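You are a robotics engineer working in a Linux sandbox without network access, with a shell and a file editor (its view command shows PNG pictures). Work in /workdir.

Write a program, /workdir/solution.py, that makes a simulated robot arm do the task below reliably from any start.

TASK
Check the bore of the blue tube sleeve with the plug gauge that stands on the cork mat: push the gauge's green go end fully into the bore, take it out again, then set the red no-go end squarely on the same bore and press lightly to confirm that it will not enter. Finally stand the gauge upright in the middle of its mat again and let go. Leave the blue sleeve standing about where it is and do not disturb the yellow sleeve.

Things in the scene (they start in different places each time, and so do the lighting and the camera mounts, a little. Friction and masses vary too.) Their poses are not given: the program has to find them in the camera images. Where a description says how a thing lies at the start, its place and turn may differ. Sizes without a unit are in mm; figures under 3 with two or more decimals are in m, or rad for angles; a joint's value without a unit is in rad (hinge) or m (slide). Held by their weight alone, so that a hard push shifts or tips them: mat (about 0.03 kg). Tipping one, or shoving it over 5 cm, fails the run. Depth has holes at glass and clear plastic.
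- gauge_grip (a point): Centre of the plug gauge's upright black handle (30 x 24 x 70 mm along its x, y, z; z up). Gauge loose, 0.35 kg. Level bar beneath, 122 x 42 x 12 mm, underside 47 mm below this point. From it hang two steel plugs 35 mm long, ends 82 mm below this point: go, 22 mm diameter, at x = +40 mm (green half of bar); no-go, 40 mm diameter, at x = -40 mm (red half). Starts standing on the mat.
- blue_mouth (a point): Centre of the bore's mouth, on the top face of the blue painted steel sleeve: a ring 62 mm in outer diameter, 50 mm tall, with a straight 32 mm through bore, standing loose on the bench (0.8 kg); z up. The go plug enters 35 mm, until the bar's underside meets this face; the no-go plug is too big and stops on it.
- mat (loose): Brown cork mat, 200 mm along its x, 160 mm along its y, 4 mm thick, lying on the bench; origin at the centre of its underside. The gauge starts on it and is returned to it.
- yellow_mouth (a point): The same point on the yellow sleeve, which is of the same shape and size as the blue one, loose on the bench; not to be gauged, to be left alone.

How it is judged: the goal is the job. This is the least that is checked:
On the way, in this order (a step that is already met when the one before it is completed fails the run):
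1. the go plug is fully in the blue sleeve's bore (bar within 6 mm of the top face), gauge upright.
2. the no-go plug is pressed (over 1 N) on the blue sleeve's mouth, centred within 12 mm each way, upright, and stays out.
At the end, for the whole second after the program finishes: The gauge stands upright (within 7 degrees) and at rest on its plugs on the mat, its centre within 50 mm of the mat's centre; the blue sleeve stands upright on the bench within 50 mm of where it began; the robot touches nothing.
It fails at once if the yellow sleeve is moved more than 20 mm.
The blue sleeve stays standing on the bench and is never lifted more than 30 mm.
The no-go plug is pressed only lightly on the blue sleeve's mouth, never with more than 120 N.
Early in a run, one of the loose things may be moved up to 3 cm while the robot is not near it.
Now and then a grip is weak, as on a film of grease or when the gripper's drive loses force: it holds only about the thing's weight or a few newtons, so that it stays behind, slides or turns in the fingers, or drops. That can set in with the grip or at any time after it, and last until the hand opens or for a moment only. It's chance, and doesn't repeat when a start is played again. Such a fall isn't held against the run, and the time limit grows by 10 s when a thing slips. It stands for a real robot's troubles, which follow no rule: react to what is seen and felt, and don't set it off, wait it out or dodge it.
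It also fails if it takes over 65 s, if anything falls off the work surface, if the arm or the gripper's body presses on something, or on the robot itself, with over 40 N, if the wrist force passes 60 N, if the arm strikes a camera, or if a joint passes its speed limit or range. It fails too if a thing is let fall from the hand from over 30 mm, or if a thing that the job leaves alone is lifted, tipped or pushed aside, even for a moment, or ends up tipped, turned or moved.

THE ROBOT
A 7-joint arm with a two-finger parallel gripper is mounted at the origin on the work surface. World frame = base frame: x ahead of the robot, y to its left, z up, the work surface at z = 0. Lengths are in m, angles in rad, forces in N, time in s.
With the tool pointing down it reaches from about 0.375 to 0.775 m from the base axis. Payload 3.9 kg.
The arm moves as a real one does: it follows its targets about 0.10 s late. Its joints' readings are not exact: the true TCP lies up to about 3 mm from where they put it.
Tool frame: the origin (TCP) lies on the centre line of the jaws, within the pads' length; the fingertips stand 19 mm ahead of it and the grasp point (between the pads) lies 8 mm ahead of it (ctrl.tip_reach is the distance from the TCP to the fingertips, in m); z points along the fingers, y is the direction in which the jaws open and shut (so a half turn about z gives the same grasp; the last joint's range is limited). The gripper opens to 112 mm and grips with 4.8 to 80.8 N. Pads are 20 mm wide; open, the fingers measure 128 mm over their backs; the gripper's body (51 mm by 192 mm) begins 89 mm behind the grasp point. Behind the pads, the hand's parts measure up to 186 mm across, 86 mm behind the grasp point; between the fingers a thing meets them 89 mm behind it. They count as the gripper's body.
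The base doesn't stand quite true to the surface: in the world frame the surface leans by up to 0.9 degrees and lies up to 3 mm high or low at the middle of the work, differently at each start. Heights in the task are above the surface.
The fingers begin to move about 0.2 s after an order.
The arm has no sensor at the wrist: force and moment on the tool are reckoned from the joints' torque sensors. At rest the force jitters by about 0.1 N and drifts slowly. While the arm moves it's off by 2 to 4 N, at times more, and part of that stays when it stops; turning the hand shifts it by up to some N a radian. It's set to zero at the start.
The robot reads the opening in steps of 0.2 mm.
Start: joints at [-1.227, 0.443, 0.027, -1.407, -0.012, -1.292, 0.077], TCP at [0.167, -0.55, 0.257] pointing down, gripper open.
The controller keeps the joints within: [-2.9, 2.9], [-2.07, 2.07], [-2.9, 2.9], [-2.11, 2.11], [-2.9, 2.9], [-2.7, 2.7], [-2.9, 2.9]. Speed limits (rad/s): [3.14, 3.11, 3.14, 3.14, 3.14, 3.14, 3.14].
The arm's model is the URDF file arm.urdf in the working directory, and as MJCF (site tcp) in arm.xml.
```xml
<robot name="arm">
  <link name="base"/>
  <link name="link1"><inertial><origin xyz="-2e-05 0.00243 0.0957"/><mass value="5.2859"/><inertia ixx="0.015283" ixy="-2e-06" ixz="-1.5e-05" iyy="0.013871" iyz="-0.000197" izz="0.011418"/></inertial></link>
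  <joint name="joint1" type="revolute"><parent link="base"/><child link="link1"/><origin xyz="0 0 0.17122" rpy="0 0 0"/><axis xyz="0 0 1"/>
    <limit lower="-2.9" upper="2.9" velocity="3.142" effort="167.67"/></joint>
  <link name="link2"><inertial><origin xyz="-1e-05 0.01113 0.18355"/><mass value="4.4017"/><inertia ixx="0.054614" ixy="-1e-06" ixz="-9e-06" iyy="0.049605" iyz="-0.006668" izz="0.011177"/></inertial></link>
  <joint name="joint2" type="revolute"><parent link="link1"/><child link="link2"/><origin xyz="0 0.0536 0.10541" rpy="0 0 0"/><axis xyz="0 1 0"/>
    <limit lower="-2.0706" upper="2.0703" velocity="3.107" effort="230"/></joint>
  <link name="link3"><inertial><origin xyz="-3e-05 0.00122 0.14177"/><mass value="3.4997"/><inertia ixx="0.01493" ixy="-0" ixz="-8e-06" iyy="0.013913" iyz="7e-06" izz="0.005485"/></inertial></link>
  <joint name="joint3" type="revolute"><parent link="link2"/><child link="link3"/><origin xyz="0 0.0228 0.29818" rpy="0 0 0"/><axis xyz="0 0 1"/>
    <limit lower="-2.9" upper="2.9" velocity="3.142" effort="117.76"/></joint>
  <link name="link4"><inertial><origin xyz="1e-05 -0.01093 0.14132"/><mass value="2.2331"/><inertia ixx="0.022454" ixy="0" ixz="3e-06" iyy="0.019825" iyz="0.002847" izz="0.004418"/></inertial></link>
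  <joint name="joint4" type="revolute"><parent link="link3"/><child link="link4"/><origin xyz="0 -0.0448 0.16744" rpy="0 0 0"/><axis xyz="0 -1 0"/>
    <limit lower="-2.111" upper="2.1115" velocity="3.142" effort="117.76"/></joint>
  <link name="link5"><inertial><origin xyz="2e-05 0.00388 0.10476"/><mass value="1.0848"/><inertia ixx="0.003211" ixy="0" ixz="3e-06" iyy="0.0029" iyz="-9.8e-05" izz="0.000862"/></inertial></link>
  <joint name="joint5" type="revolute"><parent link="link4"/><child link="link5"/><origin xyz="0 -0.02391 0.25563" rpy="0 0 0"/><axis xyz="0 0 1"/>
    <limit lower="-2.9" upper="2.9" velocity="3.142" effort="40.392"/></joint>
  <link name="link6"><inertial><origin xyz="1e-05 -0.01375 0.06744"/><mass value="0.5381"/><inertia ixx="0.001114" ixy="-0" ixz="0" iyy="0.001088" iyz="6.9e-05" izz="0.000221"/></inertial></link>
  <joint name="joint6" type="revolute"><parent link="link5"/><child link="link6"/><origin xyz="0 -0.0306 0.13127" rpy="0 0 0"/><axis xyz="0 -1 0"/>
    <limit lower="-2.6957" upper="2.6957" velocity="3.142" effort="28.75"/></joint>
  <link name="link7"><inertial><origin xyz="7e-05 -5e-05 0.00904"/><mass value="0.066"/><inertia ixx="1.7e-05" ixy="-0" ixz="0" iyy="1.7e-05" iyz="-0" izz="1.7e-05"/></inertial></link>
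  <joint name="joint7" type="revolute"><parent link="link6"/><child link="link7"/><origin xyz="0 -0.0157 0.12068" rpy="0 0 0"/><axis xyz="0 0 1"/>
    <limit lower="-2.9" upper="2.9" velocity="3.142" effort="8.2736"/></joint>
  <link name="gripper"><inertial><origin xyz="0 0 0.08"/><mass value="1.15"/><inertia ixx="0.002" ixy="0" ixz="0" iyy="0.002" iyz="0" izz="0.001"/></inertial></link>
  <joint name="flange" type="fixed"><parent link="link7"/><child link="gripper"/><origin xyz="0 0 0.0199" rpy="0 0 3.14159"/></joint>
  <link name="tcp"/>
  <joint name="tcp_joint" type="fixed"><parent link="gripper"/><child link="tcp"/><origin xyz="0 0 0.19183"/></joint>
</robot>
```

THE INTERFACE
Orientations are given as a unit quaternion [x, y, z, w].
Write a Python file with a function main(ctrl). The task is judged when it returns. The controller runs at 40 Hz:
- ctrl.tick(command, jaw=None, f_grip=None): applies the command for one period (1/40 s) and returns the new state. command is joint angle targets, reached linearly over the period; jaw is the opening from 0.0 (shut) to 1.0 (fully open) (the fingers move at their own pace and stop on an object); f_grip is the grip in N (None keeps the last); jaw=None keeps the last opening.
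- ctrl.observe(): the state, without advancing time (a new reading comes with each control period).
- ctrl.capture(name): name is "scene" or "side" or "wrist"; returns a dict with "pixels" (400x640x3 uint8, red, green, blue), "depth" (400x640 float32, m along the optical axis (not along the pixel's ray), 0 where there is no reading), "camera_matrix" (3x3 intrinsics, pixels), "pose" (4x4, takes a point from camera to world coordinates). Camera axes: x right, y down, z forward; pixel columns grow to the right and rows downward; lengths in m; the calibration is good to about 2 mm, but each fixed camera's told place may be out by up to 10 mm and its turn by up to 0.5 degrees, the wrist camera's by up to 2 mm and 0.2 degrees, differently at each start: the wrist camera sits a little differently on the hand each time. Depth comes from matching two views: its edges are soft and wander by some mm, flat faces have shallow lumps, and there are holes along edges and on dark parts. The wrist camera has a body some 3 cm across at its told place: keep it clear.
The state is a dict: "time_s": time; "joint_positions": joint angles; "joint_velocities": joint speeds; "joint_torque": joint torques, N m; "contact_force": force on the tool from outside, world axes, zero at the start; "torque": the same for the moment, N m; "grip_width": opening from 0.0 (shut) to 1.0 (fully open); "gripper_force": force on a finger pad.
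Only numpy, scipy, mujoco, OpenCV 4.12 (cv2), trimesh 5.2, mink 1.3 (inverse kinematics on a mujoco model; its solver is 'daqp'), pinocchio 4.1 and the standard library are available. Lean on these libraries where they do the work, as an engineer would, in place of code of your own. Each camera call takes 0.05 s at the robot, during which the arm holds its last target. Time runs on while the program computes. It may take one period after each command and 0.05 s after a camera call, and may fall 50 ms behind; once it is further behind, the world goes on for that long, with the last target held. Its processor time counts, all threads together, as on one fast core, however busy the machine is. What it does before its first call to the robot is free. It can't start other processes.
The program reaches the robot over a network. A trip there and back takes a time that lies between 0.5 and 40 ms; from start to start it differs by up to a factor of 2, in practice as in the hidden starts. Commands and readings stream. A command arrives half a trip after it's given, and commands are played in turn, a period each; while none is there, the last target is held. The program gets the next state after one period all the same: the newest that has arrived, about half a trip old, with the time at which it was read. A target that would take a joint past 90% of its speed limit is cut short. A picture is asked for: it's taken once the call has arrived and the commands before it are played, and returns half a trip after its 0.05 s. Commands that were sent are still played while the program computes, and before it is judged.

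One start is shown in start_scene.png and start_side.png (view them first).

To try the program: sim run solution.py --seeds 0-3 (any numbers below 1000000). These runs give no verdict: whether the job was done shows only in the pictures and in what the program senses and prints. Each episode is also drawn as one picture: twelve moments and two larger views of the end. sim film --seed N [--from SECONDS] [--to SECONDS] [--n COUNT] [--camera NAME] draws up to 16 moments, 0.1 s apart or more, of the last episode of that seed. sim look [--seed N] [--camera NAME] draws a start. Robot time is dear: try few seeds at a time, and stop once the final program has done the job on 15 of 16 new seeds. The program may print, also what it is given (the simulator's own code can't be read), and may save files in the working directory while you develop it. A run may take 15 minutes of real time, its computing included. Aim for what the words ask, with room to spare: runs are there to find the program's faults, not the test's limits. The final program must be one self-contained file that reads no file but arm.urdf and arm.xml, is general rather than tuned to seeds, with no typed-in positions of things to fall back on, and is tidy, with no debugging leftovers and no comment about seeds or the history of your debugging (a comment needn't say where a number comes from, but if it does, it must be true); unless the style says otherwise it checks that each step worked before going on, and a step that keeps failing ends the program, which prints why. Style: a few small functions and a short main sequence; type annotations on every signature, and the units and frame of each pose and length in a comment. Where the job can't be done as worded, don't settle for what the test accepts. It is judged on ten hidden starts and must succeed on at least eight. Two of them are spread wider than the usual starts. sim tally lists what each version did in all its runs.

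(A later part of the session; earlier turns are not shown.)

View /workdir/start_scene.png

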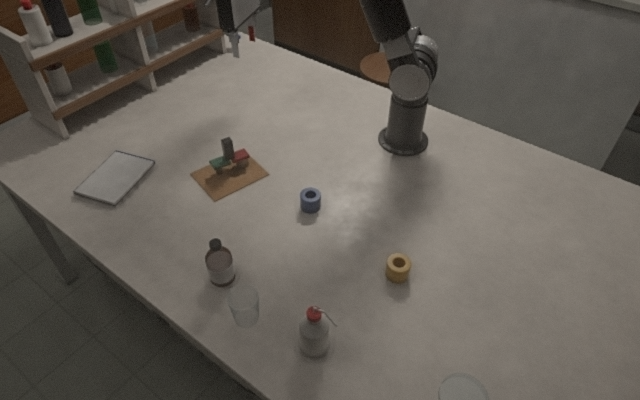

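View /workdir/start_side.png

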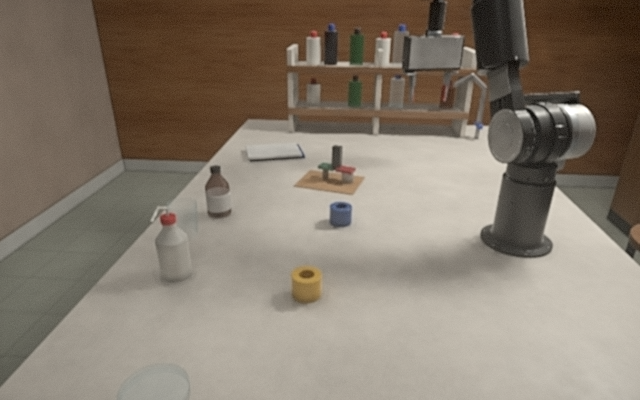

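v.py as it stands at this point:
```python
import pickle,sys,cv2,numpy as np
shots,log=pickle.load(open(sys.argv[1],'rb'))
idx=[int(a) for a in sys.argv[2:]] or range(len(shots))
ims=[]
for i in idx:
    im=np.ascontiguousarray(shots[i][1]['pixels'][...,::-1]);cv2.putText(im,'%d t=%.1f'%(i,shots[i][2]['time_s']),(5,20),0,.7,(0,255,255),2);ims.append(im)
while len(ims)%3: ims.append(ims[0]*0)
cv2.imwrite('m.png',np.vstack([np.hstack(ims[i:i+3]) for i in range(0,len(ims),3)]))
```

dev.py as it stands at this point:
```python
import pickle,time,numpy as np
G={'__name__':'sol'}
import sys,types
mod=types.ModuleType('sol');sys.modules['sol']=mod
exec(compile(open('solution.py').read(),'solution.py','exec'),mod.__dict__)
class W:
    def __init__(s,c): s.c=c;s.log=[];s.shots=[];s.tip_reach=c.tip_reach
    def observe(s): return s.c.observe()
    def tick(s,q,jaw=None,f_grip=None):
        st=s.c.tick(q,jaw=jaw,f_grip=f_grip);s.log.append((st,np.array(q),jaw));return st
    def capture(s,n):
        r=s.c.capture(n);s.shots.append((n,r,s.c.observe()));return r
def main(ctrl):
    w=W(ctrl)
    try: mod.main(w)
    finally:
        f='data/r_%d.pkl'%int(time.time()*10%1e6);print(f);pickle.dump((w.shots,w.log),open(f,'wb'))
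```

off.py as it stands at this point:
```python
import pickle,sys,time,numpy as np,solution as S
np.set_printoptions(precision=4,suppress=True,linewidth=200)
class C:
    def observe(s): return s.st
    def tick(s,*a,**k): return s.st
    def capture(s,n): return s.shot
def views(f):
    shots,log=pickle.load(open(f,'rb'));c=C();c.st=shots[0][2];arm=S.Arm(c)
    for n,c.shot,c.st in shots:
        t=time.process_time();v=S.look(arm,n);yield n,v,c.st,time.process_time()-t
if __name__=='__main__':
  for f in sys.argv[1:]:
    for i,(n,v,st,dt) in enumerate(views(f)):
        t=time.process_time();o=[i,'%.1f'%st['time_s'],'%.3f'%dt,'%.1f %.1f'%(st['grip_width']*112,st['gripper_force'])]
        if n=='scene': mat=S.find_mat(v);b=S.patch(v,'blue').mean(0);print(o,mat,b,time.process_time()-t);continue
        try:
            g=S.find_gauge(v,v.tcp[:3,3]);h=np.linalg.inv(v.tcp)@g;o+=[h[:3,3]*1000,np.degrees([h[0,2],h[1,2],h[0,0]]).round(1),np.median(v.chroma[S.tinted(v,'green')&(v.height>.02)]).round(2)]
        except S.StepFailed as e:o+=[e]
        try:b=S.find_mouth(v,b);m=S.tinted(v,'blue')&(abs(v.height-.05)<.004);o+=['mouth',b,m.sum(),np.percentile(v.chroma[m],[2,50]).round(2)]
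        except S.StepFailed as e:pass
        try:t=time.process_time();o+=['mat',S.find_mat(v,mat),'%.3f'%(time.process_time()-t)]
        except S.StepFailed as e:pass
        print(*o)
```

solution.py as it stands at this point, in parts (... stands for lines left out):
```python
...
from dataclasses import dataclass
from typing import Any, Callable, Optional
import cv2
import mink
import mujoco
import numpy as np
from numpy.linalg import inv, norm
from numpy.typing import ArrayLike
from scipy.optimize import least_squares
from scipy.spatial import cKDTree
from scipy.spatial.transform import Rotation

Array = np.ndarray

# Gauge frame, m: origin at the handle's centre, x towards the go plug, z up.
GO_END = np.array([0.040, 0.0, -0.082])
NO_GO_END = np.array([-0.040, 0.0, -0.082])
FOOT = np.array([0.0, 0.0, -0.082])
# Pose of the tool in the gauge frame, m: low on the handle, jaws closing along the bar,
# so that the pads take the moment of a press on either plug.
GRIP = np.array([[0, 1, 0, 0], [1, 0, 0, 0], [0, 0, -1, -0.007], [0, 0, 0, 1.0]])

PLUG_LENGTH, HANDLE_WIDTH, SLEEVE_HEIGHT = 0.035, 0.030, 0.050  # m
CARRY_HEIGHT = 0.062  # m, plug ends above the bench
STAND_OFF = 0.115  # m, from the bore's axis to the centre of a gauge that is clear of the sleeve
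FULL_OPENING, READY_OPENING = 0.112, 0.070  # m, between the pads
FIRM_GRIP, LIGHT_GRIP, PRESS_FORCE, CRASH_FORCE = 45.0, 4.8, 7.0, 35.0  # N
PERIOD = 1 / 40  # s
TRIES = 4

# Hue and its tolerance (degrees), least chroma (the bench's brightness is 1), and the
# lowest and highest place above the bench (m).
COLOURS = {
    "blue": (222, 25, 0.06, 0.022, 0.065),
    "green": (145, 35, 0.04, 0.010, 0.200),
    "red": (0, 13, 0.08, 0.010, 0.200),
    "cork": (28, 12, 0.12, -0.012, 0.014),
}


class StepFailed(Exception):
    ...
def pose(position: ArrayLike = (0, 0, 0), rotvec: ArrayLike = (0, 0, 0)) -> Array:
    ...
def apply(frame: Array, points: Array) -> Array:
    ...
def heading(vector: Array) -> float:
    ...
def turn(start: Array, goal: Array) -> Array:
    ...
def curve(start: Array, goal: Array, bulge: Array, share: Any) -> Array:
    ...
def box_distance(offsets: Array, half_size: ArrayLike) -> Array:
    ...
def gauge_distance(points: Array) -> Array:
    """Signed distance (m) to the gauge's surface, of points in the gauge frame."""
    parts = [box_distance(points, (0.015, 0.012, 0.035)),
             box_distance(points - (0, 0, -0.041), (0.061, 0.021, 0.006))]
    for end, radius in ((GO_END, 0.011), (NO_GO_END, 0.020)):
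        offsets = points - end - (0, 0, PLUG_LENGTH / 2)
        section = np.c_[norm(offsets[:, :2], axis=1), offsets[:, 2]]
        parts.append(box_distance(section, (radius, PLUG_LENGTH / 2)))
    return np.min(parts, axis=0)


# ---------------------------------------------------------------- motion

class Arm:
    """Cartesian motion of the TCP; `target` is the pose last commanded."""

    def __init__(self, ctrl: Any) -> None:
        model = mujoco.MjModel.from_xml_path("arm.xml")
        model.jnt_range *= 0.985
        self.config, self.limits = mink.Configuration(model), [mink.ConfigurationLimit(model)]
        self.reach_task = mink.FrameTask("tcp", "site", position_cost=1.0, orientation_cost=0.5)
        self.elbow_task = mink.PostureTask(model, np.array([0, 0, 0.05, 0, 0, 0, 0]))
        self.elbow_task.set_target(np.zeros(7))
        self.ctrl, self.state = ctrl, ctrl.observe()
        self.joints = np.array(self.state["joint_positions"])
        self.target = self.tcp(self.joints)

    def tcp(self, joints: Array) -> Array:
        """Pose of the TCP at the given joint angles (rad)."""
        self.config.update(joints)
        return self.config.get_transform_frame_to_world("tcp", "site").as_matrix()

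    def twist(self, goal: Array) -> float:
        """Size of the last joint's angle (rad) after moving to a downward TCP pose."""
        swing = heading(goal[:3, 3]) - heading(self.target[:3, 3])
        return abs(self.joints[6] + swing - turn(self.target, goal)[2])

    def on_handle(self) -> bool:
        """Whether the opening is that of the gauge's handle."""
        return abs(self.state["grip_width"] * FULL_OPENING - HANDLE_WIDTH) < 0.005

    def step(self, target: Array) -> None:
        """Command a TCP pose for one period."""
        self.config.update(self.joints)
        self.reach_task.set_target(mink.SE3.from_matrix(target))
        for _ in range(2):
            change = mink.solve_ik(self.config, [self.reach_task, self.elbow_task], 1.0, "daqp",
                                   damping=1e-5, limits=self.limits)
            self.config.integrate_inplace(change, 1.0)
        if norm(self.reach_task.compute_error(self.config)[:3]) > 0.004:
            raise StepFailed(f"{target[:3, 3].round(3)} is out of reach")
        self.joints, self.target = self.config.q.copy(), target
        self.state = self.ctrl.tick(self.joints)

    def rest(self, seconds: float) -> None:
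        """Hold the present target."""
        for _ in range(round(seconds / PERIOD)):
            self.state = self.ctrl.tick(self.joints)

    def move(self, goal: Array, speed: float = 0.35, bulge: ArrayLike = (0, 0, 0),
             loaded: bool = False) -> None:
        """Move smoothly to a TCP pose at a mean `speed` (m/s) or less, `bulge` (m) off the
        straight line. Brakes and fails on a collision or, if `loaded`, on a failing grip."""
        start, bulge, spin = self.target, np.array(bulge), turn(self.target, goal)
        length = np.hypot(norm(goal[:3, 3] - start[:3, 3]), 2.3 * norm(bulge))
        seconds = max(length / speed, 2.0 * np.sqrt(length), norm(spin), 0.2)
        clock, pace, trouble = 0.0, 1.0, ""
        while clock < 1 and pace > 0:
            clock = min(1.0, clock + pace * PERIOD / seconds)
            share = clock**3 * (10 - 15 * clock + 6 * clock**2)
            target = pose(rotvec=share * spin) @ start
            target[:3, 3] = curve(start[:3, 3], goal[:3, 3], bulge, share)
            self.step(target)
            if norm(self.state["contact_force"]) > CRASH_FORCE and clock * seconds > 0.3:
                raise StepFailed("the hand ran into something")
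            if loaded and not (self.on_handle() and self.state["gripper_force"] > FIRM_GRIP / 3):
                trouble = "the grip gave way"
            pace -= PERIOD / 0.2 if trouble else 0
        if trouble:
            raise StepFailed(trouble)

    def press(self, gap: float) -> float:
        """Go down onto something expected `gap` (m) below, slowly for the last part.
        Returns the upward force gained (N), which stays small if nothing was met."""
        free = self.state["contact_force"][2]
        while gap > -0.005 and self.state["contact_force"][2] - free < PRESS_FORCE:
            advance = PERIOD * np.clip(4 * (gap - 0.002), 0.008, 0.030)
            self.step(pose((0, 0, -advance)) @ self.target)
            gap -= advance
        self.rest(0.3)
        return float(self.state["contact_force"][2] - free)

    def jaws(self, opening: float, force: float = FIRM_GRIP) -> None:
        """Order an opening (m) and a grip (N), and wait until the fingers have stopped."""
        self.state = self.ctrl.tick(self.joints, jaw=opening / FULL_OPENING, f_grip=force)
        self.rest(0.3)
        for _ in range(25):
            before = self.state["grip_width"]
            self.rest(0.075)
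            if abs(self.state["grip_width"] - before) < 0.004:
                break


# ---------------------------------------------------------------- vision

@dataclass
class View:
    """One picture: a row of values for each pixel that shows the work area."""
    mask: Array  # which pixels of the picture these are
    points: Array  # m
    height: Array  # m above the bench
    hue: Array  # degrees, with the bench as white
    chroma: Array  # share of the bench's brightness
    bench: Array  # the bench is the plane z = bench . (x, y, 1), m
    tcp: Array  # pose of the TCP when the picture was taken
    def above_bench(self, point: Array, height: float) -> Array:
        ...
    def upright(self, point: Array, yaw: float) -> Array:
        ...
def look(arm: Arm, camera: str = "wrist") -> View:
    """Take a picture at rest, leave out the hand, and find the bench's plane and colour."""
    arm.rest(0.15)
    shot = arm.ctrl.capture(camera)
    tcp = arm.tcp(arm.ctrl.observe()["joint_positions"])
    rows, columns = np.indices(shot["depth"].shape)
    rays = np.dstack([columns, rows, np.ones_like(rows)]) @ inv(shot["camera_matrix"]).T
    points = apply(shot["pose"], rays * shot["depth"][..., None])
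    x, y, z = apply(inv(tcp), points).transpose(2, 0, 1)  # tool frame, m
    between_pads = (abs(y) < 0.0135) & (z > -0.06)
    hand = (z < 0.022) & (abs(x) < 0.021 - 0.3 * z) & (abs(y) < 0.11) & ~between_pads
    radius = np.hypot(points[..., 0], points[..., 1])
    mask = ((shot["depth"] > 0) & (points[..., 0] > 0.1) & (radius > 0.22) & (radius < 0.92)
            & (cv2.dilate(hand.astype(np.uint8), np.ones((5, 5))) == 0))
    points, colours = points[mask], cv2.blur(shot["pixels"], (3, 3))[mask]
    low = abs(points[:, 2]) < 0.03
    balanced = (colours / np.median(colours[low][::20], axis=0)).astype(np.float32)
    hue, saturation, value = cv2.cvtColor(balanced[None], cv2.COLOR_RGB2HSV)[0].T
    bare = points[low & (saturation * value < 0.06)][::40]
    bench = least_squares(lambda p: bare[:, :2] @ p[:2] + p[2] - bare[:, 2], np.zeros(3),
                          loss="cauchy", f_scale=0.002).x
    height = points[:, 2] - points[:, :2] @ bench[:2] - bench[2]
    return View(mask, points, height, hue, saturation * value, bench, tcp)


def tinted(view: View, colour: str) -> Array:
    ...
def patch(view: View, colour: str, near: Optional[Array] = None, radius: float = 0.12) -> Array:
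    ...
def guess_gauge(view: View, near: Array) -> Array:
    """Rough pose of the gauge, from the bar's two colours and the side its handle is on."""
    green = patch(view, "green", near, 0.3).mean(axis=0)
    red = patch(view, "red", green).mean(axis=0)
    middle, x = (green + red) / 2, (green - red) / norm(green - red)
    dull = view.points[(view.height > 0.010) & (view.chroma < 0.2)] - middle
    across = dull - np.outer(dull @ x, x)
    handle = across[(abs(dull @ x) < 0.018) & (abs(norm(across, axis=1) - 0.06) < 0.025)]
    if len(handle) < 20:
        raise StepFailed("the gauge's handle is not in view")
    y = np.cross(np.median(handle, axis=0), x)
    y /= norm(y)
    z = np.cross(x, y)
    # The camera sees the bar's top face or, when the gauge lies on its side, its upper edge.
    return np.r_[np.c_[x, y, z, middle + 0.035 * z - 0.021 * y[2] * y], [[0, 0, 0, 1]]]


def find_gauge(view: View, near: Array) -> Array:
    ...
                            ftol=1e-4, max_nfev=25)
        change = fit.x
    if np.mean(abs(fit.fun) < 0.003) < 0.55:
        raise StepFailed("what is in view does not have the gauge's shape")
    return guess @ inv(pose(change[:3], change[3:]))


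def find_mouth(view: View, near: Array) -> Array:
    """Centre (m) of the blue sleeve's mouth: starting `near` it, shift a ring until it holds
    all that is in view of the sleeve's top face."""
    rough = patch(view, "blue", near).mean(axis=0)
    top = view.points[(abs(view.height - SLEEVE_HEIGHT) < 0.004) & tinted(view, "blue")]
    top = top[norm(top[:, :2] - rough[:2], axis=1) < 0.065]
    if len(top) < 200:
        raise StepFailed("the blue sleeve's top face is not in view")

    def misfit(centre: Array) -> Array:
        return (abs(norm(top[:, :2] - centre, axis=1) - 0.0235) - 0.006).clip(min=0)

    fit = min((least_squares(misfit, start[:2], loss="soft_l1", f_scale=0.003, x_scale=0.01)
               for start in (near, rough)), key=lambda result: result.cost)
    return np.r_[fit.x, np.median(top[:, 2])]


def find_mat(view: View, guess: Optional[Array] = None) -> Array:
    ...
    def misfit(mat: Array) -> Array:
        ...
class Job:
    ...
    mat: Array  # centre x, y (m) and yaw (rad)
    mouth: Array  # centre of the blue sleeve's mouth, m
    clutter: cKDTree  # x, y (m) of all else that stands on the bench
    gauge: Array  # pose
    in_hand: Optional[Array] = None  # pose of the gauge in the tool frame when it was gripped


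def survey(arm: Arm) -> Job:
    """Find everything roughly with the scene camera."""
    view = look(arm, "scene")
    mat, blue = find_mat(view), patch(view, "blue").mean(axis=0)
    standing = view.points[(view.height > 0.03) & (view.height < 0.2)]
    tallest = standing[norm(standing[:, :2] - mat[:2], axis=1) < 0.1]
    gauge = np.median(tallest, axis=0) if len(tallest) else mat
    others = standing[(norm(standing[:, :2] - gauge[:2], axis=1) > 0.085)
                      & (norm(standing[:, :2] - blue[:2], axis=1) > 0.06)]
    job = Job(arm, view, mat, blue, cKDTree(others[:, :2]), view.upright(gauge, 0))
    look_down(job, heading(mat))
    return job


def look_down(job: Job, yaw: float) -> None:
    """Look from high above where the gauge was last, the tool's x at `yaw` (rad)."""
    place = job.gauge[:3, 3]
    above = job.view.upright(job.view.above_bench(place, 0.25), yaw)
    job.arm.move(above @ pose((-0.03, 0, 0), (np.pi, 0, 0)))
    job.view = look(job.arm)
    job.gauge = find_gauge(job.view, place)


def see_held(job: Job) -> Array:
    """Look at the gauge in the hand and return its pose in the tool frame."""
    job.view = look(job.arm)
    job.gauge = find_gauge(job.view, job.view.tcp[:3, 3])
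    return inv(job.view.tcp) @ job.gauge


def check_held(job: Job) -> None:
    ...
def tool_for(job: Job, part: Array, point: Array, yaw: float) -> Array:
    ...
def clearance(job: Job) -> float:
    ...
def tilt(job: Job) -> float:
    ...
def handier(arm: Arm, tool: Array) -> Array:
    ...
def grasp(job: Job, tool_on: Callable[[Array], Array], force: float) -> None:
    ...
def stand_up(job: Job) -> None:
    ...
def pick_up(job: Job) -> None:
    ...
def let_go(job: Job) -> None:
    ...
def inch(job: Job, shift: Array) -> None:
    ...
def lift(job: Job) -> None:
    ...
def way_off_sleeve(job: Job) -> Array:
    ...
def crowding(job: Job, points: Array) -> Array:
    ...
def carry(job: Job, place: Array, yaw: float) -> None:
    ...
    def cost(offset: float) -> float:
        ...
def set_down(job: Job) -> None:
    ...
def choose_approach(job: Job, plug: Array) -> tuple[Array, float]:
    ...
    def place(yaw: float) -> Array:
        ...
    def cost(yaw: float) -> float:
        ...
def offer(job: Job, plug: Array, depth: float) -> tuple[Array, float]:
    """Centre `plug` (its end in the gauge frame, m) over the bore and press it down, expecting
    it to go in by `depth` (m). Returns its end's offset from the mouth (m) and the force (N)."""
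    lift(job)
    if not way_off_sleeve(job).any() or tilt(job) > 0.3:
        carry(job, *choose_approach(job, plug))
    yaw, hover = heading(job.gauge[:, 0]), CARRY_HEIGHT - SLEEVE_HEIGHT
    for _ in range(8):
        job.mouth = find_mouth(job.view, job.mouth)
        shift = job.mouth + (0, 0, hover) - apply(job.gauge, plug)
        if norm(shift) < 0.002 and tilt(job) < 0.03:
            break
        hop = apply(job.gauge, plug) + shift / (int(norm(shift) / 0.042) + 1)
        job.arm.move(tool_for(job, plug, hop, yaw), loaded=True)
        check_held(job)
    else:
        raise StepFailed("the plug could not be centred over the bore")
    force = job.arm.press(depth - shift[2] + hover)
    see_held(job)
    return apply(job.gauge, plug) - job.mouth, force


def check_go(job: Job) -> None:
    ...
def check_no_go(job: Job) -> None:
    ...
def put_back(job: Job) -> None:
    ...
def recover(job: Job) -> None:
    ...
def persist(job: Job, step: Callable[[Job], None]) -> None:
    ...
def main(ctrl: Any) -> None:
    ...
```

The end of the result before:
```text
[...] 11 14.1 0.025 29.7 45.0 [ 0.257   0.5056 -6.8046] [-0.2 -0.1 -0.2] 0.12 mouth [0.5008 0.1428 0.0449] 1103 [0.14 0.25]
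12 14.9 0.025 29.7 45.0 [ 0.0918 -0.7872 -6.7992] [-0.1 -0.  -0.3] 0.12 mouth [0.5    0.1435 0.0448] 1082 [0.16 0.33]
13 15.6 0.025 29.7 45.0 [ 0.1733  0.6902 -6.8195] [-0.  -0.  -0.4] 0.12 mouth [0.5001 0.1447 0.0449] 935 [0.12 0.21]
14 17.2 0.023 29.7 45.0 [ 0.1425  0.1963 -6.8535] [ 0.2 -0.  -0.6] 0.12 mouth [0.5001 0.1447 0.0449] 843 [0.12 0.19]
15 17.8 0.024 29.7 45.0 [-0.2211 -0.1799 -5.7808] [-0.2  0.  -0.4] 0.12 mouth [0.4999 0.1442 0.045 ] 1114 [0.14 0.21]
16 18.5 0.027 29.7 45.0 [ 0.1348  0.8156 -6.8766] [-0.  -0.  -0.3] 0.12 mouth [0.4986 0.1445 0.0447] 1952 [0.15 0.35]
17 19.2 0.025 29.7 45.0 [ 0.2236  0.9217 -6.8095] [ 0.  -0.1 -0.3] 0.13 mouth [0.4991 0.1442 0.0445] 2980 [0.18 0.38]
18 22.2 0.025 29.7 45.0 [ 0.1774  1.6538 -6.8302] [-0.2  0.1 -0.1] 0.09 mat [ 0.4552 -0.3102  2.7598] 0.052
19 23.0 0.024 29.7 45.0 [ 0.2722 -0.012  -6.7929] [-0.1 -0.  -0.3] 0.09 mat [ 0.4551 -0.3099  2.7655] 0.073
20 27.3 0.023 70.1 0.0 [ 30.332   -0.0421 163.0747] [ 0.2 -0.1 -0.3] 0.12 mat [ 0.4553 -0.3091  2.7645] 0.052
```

```bash
cd /workdir; python - <<'E'
s=open('solution.py').read()
s=s.replace('"blue": (222, 25, 0.06,','"blue": (222, 25, 0.045,')
s=s.replace('''    tcp: Array  # pose of the TCP when''','''    eye: Array  # where the camera was, m
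    tcp: Array  # pose of the TCP when''')
s=s.replace("saturation * value, bench, tcp)",'saturation * value, bench, shot["pose"][:3, 3], tcp)')
s=s.replace('''def find_mouth(''','''def centre_on_bar(view: View, gauge: Array) -> Array:
    """The held gauge's pose, corrected along the bar by where its paint ends: colour edges
    are sharper than depth edges."""
    eye = apply(inv(gauge), view.eye)  # gauge frame, m, as are the rays and hits
    rays = apply(inv(gauge), view.points[tinted(view, "green") | tinted(view, "red")]) - eye
    hits = eye + rays * (BAR_TOP - eye[2]) / rays[:, 2:]
    along = hits[(abs(hits[:, 0]) < 0.067) & (abs(hits[:, 1]) < 0.018), 0]
    first, last = np.percentile(along, (0.3, 99.7)) if len(along) else (0, 0)
    return gauge @ pose(((first + last) / 2, 0, 0)) if last - first > 0.116 else gauge


def find_mouth(''')
s=s.replace("FOOT = np.array([0.0, 0.0, -0.082])\n","FOOT = np.array([0.0, 0.0, -0.082])\nBAR_TOP = -0.035\n")
s=s.replace("middle + 0.035 * z -","middle - BAR_TOP * z -")
s=s.replace("job.gauge = find_gauge(job.view, job.view.tcp[:3, 3])","job.gauge = centre_on_bar(job.view, find_gauge(job.view, job.view.tcp[:3, 3]))")
a=s.index('def survey');b=s.index('def look_down')
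s=s[:a]+'''def find_standing(view: View, gauge: Array) -> tuple[Array, cKDTree]:
    """The blue sleeve's rough centre (m), and the x, y (m) of all that stands on the bench
    besides it and the gauge (a pose)."""
    blue = patch(view, "blue").mean(axis=0)
    standing = view.points[(view.height > 0.03) & (view.height < 0.14), :2]
    others = ((norm(standing - gauge[:2, 3], axis=1) > 0.08)
              & (norm(standing - blue[:2], axis=1) > 0.05))
    return blue, cKDTree(standing[others])


def survey(arm: Arm) -> Job:
    """Find everything roughly with the scene camera, then the gauge with the wrist camera."""
    view = look(arm, "scene")
    mat = find_mat(view)
    on_mat = view.points[(view.height > 0.03) & (view.height < 0.14)
                         & (norm(view.points[:, :2] - mat[:2], axis=1) < 0.1)]
    if len(on_mat) == 0:
        raise StepFailed("nothing stands on the mat")
    gauge = pose(np.median(on_mat, axis=0))
    job = Job(arm, view, mat, *find_standing(view, gauge), gauge)
    look_down(job, heading(mat))
    return job


'''+s[b:]
s=s.replace('''    lift(job)
    if not way_off_sleeve(job).any() or tilt(job) > 0.3:
''','''    lift(job)
    if norm(job.gauge[:2, 3] - job.mouth[:2]) > 0.2:  # the hand does not hide the sleeve
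        job.mouth, job.clutter = find_standing(look(job.arm, "scene"), job.gauge)
    if not way_off_sleeve(job).any() or tilt(job) > 0.3:
''')
open('solution.py','w').write(s)
s=open('off.py').read()
s=s.replace("g=S.find_gauge(v,v.tcp[:3,3]);","g=S.find_gauge(v,v.tcp[:3,3]);g=S.centre_on_bar(v,g) if st['grip_width']<.3 else g;")
s=s.replace("shots,log=pickle.load(open(f,'rb'))","shots,log=load(f)").replace("class C:","from v import load\nclass C:")
open('off.py','w').write(s)
E
cat > v.py <<'E'
import pickle,sys,cv2,numpy as np,glob,os
def load(f):
    if os.path.isdir(f): return [pickle.load(open(g,'rb')) for g in sorted(glob.glob(f+'/s*.pkl'))],pickle.load(open(f+'/log.pkl','rb'))
    return pickle.load(open(f,'rb'))
if __name__=='__main__':
  shots,log=load(sys.argv[1])
  idx=[int(a) for a in sys.argv[2:]] or range(len(shots))
  ims=[]
  for i in idx:
    im=np.ascontiguousarray(shots[i][1]['pixels'][...,::-1]);cv2.putText(im,'%d t=%.1f'%(i,shots[i][2]['time_s']),(5,20),0,.7,(0,255,255),2);ims.append(im)
  while len(ims)%3: ims.append(ims[0]*0)
  cv2.imwrite('m.png',np.vstack([np.hstack(ims[i:i+3]) for i in range(0,len(ims),3)]))
E
cat > dev.py <<'E'
import pickle,time,os,sys,types,json,numpy as np
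mod=types.ModuleType('sol');sys.modules['sol']=mod
exec(compile(open('solution.py').read(),'solution.py','exec'),mod.__dict__)
INJ=json.load(open('inj.json'))   # {fn, n, delay, dur}: loosen the jaws `delay` s after the n-th call of fn
class W:
    def __init__(s,c): s.c=c;s.log=[];s.shots=[];s.tip_reach=c.tip_reach;s.at=None;s.loose=False
    def observe(s): return s.c.observe()
    def tick(s,q,jaw=None,f_grip=None):
        t=s.c.observe()['time_s']
        if s.loose and jaw is not None: s.loose=False
        elif s.at is not None and t>=s.at: jaw=INJ.get('gap',30.6)/112;s.loose=True;s.t0=t;s.at=None;print('** loosened at %.2f'%t)
        elif s.loose and t>s.t0+INJ.get('dur',99): jaw=0.;s.loose=False;s.until=t+.5
        st=s.c.tick(q,jaw=jaw,f_grip=f_grip)
        if (s.loose or t<getattr(s,'until',0)) and not INJ.get('honest'): st=dict(st,gripper_force=45.)
        s.log.append((st,np.array(q),jaw));return st
    def capture(s,n):
        r=s.c.capture(n);s.shots.append((n,r,s.c.observe()));return r
def main(ctrl):
    w=W(ctrl)
    if INJ.get('fn'):
        own=mod.Arm if INJ['fn']=='press' else mod
        f=getattr(own,INJ['fn']);cnt=[0]
        def g(*a,**k):
            cnt[0]+=1
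            if cnt[0]==INJ['n']:
                if INJ.get('topple'): return topple(a[0])
                w.at=ctrl.observe()['time_s']+INJ['delay']
            return f(*a,**k)
        g.__name__=f.__name__;setattr(own,INJ['fn'],g)
    for name in ('stand_up','set_down','let_go','pick_up'):
        def wrap(f,name):
            def g(job):
                print('   > %s %.1f'%(name,ctrl.observe()['time_s']),job.gauge[:3,3].round(3),'tilt %.2f'%mod.tilt(job));return f(job)
            return g
        setattr(mod,name,wrap(getattr(mod,name),name))
    try: mod.main(w)
    finally:
        d='data/r_%d'%int(time.time()*100%1e7);print(d);os.makedirs(d)
        for i,x in enumerate(w.shots): pickle.dump(x,open(d+'/s%03d.pkl'%i,'wb'))
        pickle.dump(w.log,open(d+'/log.pkl','wb'))
def topple(job):
    foot=mod.apply(job.gauge,mod.FOOT);up=job.view.upright(job.view.above_bench(foot,.018),mod.heading(job.gauge[:,0]))
    job.arm.move(up@mod.pose(rotvec=(INJ['topple'],0,0))@mod.pose(-mod.FOOT)@np.linalg.inv(job.in_hand));job.arm.jaws(.05);job.arm.rest(.5)
    raise mod.StepFailed('toppled on purpose')
E
OMP_NUM_THREADS=1 python off.py data/s12.pkl data/r_2140*.pkl | cut -c1-75 | grep ' 29\.'
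```

```text
3 4.9 0.025 29.9 35.4 [ 0.4233 -0.4255 -6.9252] [-0.  -0.  -0.4] 0.16 mat [
4 5.6 0.026 29.9 35.4 [ 0.4739 -0.5365 -2.551 ] [1.2 0.3 0. ] 0.16 mat [ 0.
5 5.9 0.027 29.9 35.4 [ 0.3722 -0.3003 -2.6341] [ 1.4  0.3 -0.4] 0.16 mat [
8 12.4 0.027 29.7 45.0 [ 0.6669 -0.5308 -7.5296] [-0.2  0.  -0.2] 0.16 mat 
9 13.1 0.028 29.7 45.0 [ 1.9033 -0.5802 -5.0852] [-0.8  0.2 -0.2] 0.16 mat 
10 13.8 0.025 29.7 45.0 [ 1.8963 -0.2144 -5.1394] [-0.7  0.2 -0.2] 0.16 mat
11 16.1 0.025 29.7 45.0 [ 1.8056  0.4537 -5.3429] [-0.6  0.2 -0.2] 0.13 mou
12 16.8 0.028 29.7 45.0 [ 1.8346  0.5155 -5.1415] [-0.6  0.3 -0.3] 0.13 mou
13 17.6 0.025 29.7 45.0 [ 1.767   0.2491 -5.1503] [-0.6  0.3 -0.4] 0.13 mou
14 18.3 0.029 29.7 45.0 [ 1.7756  0.1091 -4.9844] [-0.7  0.2 -0.1] 0.14
15 18.6 0.025 29.7 45.0 [ 1.8689  0.3317 -5.3509] [-0.8  0.1 -0. ] 0.14
1 1.9 0.030 112.0 0.0 [ 29.7206   9.8105 171.3174] [  0.9  -0.3 -41. ] 0.14
3 5.2 0.025 29.7 45.0 [ 0.0608  1.037  -7.2299] [ 0.2  0.  -0.1] 0.15 mat [
4 5.8 0.025 29.7 45.0 [ 0.3231  0.6769 -7.249 ] [ 0.  -0.   0.1] 0.15 mat [
5 6.5 0.031 29.7 45.0 [ 0.1657  0.5673 -7.2337] [ 0.1 -0.   0.5] 0.16 mouth
6 7.6 0.026 29.7 45.0 [ 0.1026  0.8148 -7.4224] [0.1 0.  0.4] 0.15 mouth [ 
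7 8.3 0.028 29.7 45.0 [ 0.2351  0.7635 -7.2908] [ 0.1 -0.   0.4] 0.15 mouth
8 9.0 0.025 29.7 45.0 [ 0.0606  0.5889 -7.2208] [ 0.2 -0.   0.1] 0.14 mouth
9 11.8 0.025 29.7 45.0 [ 0.1405  1.2521 -7.2604] [ 0.4  0.1 -0.1] 0.14 mout
10 12.4 0.026 29.7 45.0 [ 0.2765  0.5068 -7.0138] [ 0.1  0.  -0.2] 0.14 mou
11 13.1 0.026 29.7 45.0 [ 0.1057  0.4834 -7.2325] [0.2 0.  0.2] 0.14 mouth 
12 13.8 0.025 29.7 45.0 [ 0.3381  0.7595 -7.3461] [0.2 0.  0. ] 0.13 mouth 
13 14.6 0.026 29.7 45.0 [ 0.0721  0.5646 -7.2606] [0.2 0.  0.3] 0.13 mouth 
14 16.2 0.024 29.7 45.0 [ 0.1381  0.5964 -7.2569] [ 0.2 -0.1  0.1] 0.13 mou
15 16.7 0.023 29.7 45.0 [-0.3686  0.7807 -6.2394] [0.2 0.  0. ] 0.13 mouth 
16 17.4 0.024 29.7 45.0 [ 0.0358  0.6227 -7.2812] [ 0.1 -0.   0.1] 0.13 mou
17 18.1 0.030 29.7 45.0 [ 0.1061  0.6044 -7.26  ] [0.2 0.  0.1] 0.13 mouth 
18 20.8 0.026 29.7 45.0 [ 0.1394  0.5551 -7.1842] [0.1 0.  0.2] 0.15 mouth 
19 21.5 0.026 29.7 45.0 [ 0.0696  0.7111 -7.2512] [ 0.3  0.1 -0.1] 0.15 mat
1 1.8 0.024 112.0 0.0 [ 29.3663  16.2407 164.2756] [ 0.1  0.3 39.4] 0.11 ma
3 5.1 0.026 29.7 45.0 [ 0.4225 -0.8549 -6.7522] [0.2 0.  0.2] 0.1 mat [ 0.5
4 5.7 0.024 29.7 45.0 [ 0.6053 -0.623  -6.7608] [0.2 0.  0.4] 0.09 mat [ 0.
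5 6.4 0.023 29.7 45.0 [ 0.4913 -1.0098 -6.7872] [ 0.2 -0.   0. ] 0.09 mat [
6 9.5 0.024 29.7 45.0 [ 0.4212 -0.9903 -6.8209] [0.4 0.1 0. ] 0.09 mouth [0
7 10.3 0.024 29.7 45.0 [ 0.5586 -1.4866 -6.812 ] [0.2 0.  0. ] 0.09 mouth [
8 11.0 0.031 29.7 45.0 [ 0.4098 -1.5509 -6.7711] [ 0.2  0.  -0.1] 0.09 mout
9 13.9 0.026 29.7 45.0 [ 0.6066 -1.9212 -6.85  ] [ 0.5 -0.2  0.2] 0.09 mout
10 14.5 0.026 29.7 45.0 [ 0.6313 -1.3991 -6.6097] [0.2 0.  0.1] 0.09 mouth 
11 15.2 0.026 29.7 45.0 [ 0.6806 -1.3186 -6.8176] [0.4 0.1 0.2] 0.09 mouth 
12 15.9 0.030 29.7 45.0 [ 0.5458 -1.4764 -6.8978] [0.2 0.  0.1] 0.09 mouth 
13 16.5 0.028 29.7 45.0 [ 0.4858 -1.3082 -6.8258] [0.3 0.1 0.2] 0.09 mouth 
14 17.1 0.026 29.7 45.0 [ 0.4696 -1.2569 -6.793 ] [ 0.3  0.1 -0. ] 0.09 mou
15 18.9 0.025 29.7 45.0 [ 0.4708 -1.3491 -6.8813] [0.4 0.2 0.3] 0.09 mouth 
16 19.4 0.024 29.7 45.0 [ 0.2158 -1.597  -6.0884] [0.4 0.  0.5] 0.09 mouth 
17 20.1 0.025 29.7 45.0 [ 0.5938 -0.9925 -6.8281] [0.2 0.1 0.1] 0.09 mouth 
18 20.9 0.026 29.7 45.0 [ 0.5124 -1.1786 -6.7841] [ 0.2 -0.  -0.1] 0.09 mou
19 22.6 0.024 29.7 45.0 [ 0.4485 -1.7061 -6.7501] [0.1 0.  0.1] 0.1 mat [ 0
20 23.3 0.031 29.7 45.0 [ 0.3875 -1.8118 -6.7989] [0.2 0.1 0.1] 0.1 mat [ 0
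3 4.9 0.025 29.7 45.0 [ 0.2074  0.7859 -6.7875] [-0.  -0.  -0.2] 0.09 mat [
4 5.6 0.024 29.7 45.0 [ 0.3695  0.543  -6.7435] [-0.1  0.1 -0.3] 0.09 mat [
5 6.3 0.025 29.7 45.0 [ 0.2231  0.6864 -6.7932] [-0.1 -0.1 -0.4] 0.09 mat [
6 8.7 0.024 29.7 45.0 [ 0.1449  1.0074 -6.792 ] [-0.  -0.  -0.2] 0.11 mouth
7 9.4 0.028 29.7 45.0 [ 0.2483  0.9896 -6.6521] [-0.1 -0.  -0.3] 0.12 mouth
8 10.1 0.028 29.7 45.0 [ 0.1181  0.4145 -6.7439] [-0.1 -0.  -0.4] 0.11 mout
9 12.8 0.023 29.7 45.0 [ 0.3538  1.5183 -6.7926] [ 0.2  0.1 -0.4] 0.12 mout
10 13.5 0.025 29.7 45.0 [ 0.2807  0.7612 -6.5845] [-0.   0.  -0.2] 0.12 mou
11 14.1 0.024 29.7 45.0 [ 0.2525  0.872  -6.7674] [-0.1 -0.1 -0.3] 0.12 mou
12 14.9 0.029 29.7 45.0 [ 0.0792  0.7286 -6.8542] [-0.1 -0.  -0.2] 0.12 mou
13 15.6 0.025 29.7 45.0 [ 0.1848  0.7633 -6.7971] [-0.  -0.  -0.2] 0.12 mou
14 17.2 0.027 29.7 45.0 [ 0.171   0.7772 -6.7992] [ 0.  -0.1 -0.5] 0.12 mou
15 17.8 0.030 29.7 45.0 [-0.2204  0.4622 -5.7881] [-0.2  0.  -0.4] 0.12 mou
16 18.5 0.026 29.7 45.0 [ 0.1589  0.3039 -6.8265] [-0.1 -0.  -0.2] 0.12 mou
17 19.2 0.026 29.7 45.0 [ 0.2203  0.3635 -6.8087] [ 0.  -0.1 -0.3] 0.13 mou
18 22.2 0.027 29.7 45.0 [ 0.1766  0.918  -6.8311] [-0.2  0.1 -0.1] 0.09 mat
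19 23.0 0.025 29.7 45.0 [ 0.2757  0.6464 -6.7934] [-0.1 -0.  -0.3] 0.09 mat
```

```bash
cd /workdir; rm data/r_214229.pkl; echo '{"fn":"carry","n":1,"delay":1.0}' > inj.json; sim run dev.py --seeds 12; echo '{"fn":"carry","n":1,"topple":0.5}' > inj.json; sim run dev.py --seeds 11
```

```text
seed 12: ran (41.22 s, 2.79 s of it while the program computed)
  peaks (forces smoothed over 0.04 s; joint_speed as a share of its limit): {'wrist_N': 11.88, 'joint_speed': 0.48}
  printed:
       > pick_up 1.8 [ 0.425 -0.246  0.088] tilt 0.00
    ** loosened at 7.55
    check_go at 8.4 s: the gauge slid 0.065 m and turned 0.36 rad in the hand
       > set_down 8.6 [0.52  0.068 0.083] tilt 0.01
       > let_go 9.8 [0.521 0.079 0.135] tilt 0.00
       > pick_up 11.9 [0.529 0.052 0.083] tilt 0.01
    the go plug went in 0.0348 m with 13 N
    the no-go plug stopped 0.0001 m above the mouth with 15 N
    put_back at 28.6 s: [0.366 0.098 0.135] is out of reach
       > set_down 28.6 [0.369 0.256 0.142] tilt 0.00
    while setting the gauge down: [0.366 0.106 0.131] is out of reach
       > let_go 29.1 [0.366 0.106 0.131] tilt 0.01
       > pick_up 31.2 [0.359 0.117 0.081] tilt 0.00
    put_back at 32.4 s: [0.359 0.117 0.139] is out of reach
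       > let_go 32.4 [0.36  0.116 0.081] tilt 0.01
       > pick_up 34.1 [0.358 0.116 0.081] tilt 0.00
    put_back at 35.3 s: [0.358 0.117 0.139] is out of reach
       > let_go 35.3 [0.359 0.116 0.081] tilt 0.00
       > pick_up 37.0 [0.359 0.116 0.081] tilt 0.00
    put_back at 38.2 s: [0.359 0.116 0.136] is out of reach
       > let_go 38.2 [0.36  0.116 0.081] tilt 0.00
    stopped: put_back failed 4 times
    data/r_2159314
seed 12 drawn, picture: /workdir/pics/film_10_12.png
1 run
seed 11: ran (44.94 s, 2.71 s of it while the program computed)
  peaks (forces smoothed over 0.04 s; joint_speed as a share of its limit): {'wrist_N': 10.75, 'joint_speed': 0.66}
  printed:
       > pick_up 1.8 [ 0.417 -0.295  0.083] tilt 0.00
    check_go at 8.3 s: toppled on purpose
       > let_go 8.3 [ 0.448 -0.315  0.081] tilt 0.00
       > pick_up 10.4 [ 0.49  -0.353  0.024] tilt 1.52
       > stand_up 10.4 [ 0.49  -0.353  0.024] tilt 1.52
       > let_go 15.4 [ 0.416 -0.292  0.087] tilt 0.00
    the go plug went in 0.0349 m with 13 N
    the no-go plug stopped -0.0004 m above the mouth with 12 N
       > let_go 41.2 [ 0.455 -0.308  0.114] tilt 0.00
    the gauge stands 0.001 m from the mat's centre, tilted 0.004 rad
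    done: the go plug enters the blue sleeve's bore and the no-go plug does not
    data/r_2163602
seed 11 drawn, picture: /workdir/pics/film_11_11.png
1 run
```

View /workdir/pics/film_10_12.png

```bash
cd /workdir; sim film --seed 11 --from 11.5 --to 17 --n 12 --camera side; OMP_NUM_THREADS=1 python off.py data/r_2163602 | cut -c1-100 | head -16
```

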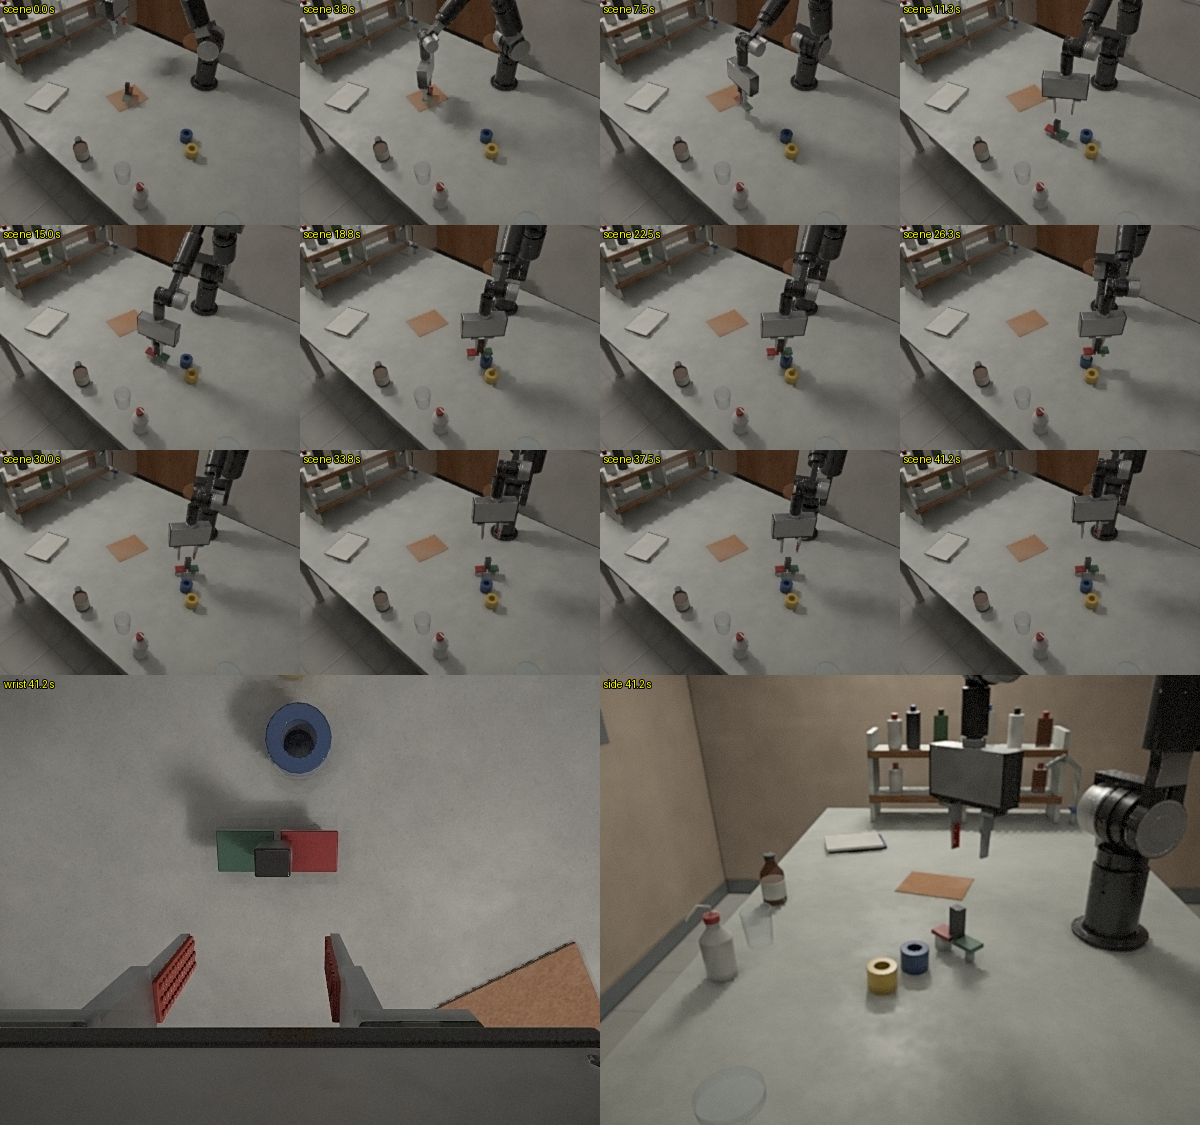

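```text
picture: /workdir/pics/part_1_11.png
[0, '0.2', '0.028', '112.0 0.0'] [ 0.4602 -0.3125  2.7207] [0.5044 0.1426 0.0416] 0.0117382390000000
1 1.7 0.025 112.0 0.0 [ 20.7621  14.5251 173.7039] [ 0.2  0.1 -2.3] 0.12 mat [ 0.4537 -0.3086  2.761
2 2.7 0.028 112.0 0.0 [-0.2179  0.1872 73.0364] [0.5 0.3 0.7] 0.13 mat [ 0.4546 -0.3088  2.7573] 0.0
3 4.9 0.030 29.7 45.0 [ 0.2074  0.7859 -6.7875] [-0.  -0.  -0.2] 0.09 mat [ 0.4544 -0.3094  2.7631] 
4 5.6 0.030 29.7 45.0 [ 0.3695  0.5428 -6.7435] [-0.1  0.1 -0.3] 0.09 mat [ 0.4546 -0.3091  2.7564] 
5 6.3 0.026 29.7 45.0 [ 0.2232  0.6862 -6.7932] [-0.1 -0.1 -0.4] 0.09 mat [ 0.4547 -0.3088  2.7554] 
[6, '6.6', '0.020', '29.7 45.0'] [ 0.4598 -0.315   2.7185] [0.5035 0.1414 0.0413] 0.0096161120000000
7 10.4 0.025 70.1 0.0 [ 84.5796   7.7475 224.2078] [56.9  6.   6. ] 0.12 mat [ 0.4542 -0.3079  2.763
8 11.5 0.026 70.1 0.0 [-20.7626   1.021   90.1409] [57.2  0.6  0.7] 0.12 mat [ 0.4567 -0.3042  2.727
9 17.5 0.028 70.1 0.0 [ 26.1492   1.0181 165.5776] [0.  0.1 0.8] 0.12 mat [ 0.4539 -0.3078  2.7628] 
10 18.4 0.027 70.1 0.0 [-0.2095  1.3387 74.333 ] [ 0.8  0.1 -0. ] 0.11 mat [ 0.4545 -0.3088  2.7587]
11 20.3 0.025 29.7 45.0 [ 0.4423  0.8556 -7.3314] [-0.2  0.  -0.3] 0.08 mat [ 0.4544 -0.3096  2.7639
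12 20.9 0.024 29.7 45.0 [ 0.7392  0.6646 -7.3251] [-0.3  0.  -0.4] 0.09 mat [ 0.4544 -0.3092  2.7638
13 21.6 0.025 29.7 45.0 [ 0.5616  0.7936 -7.3561] [-0.3 -0.1  0.1] 0.08 mat [ 0.4544 -0.3084  2.7619
[14, '21.9', '0.020', '29.7 45.0'] [ 0.4597 -0.315   2.7431] [0.5044 0.1418 0.0403] 0.01063752700000
15 24.1 0.025 29.7 45.0 [ 0.5339  1.6599 -7.5112] [-0.1 -0.1 -0.1] 0.09 mouth [0.4966 0.1442 0.0442]
```

View /workdir/pics/part_1_11.png

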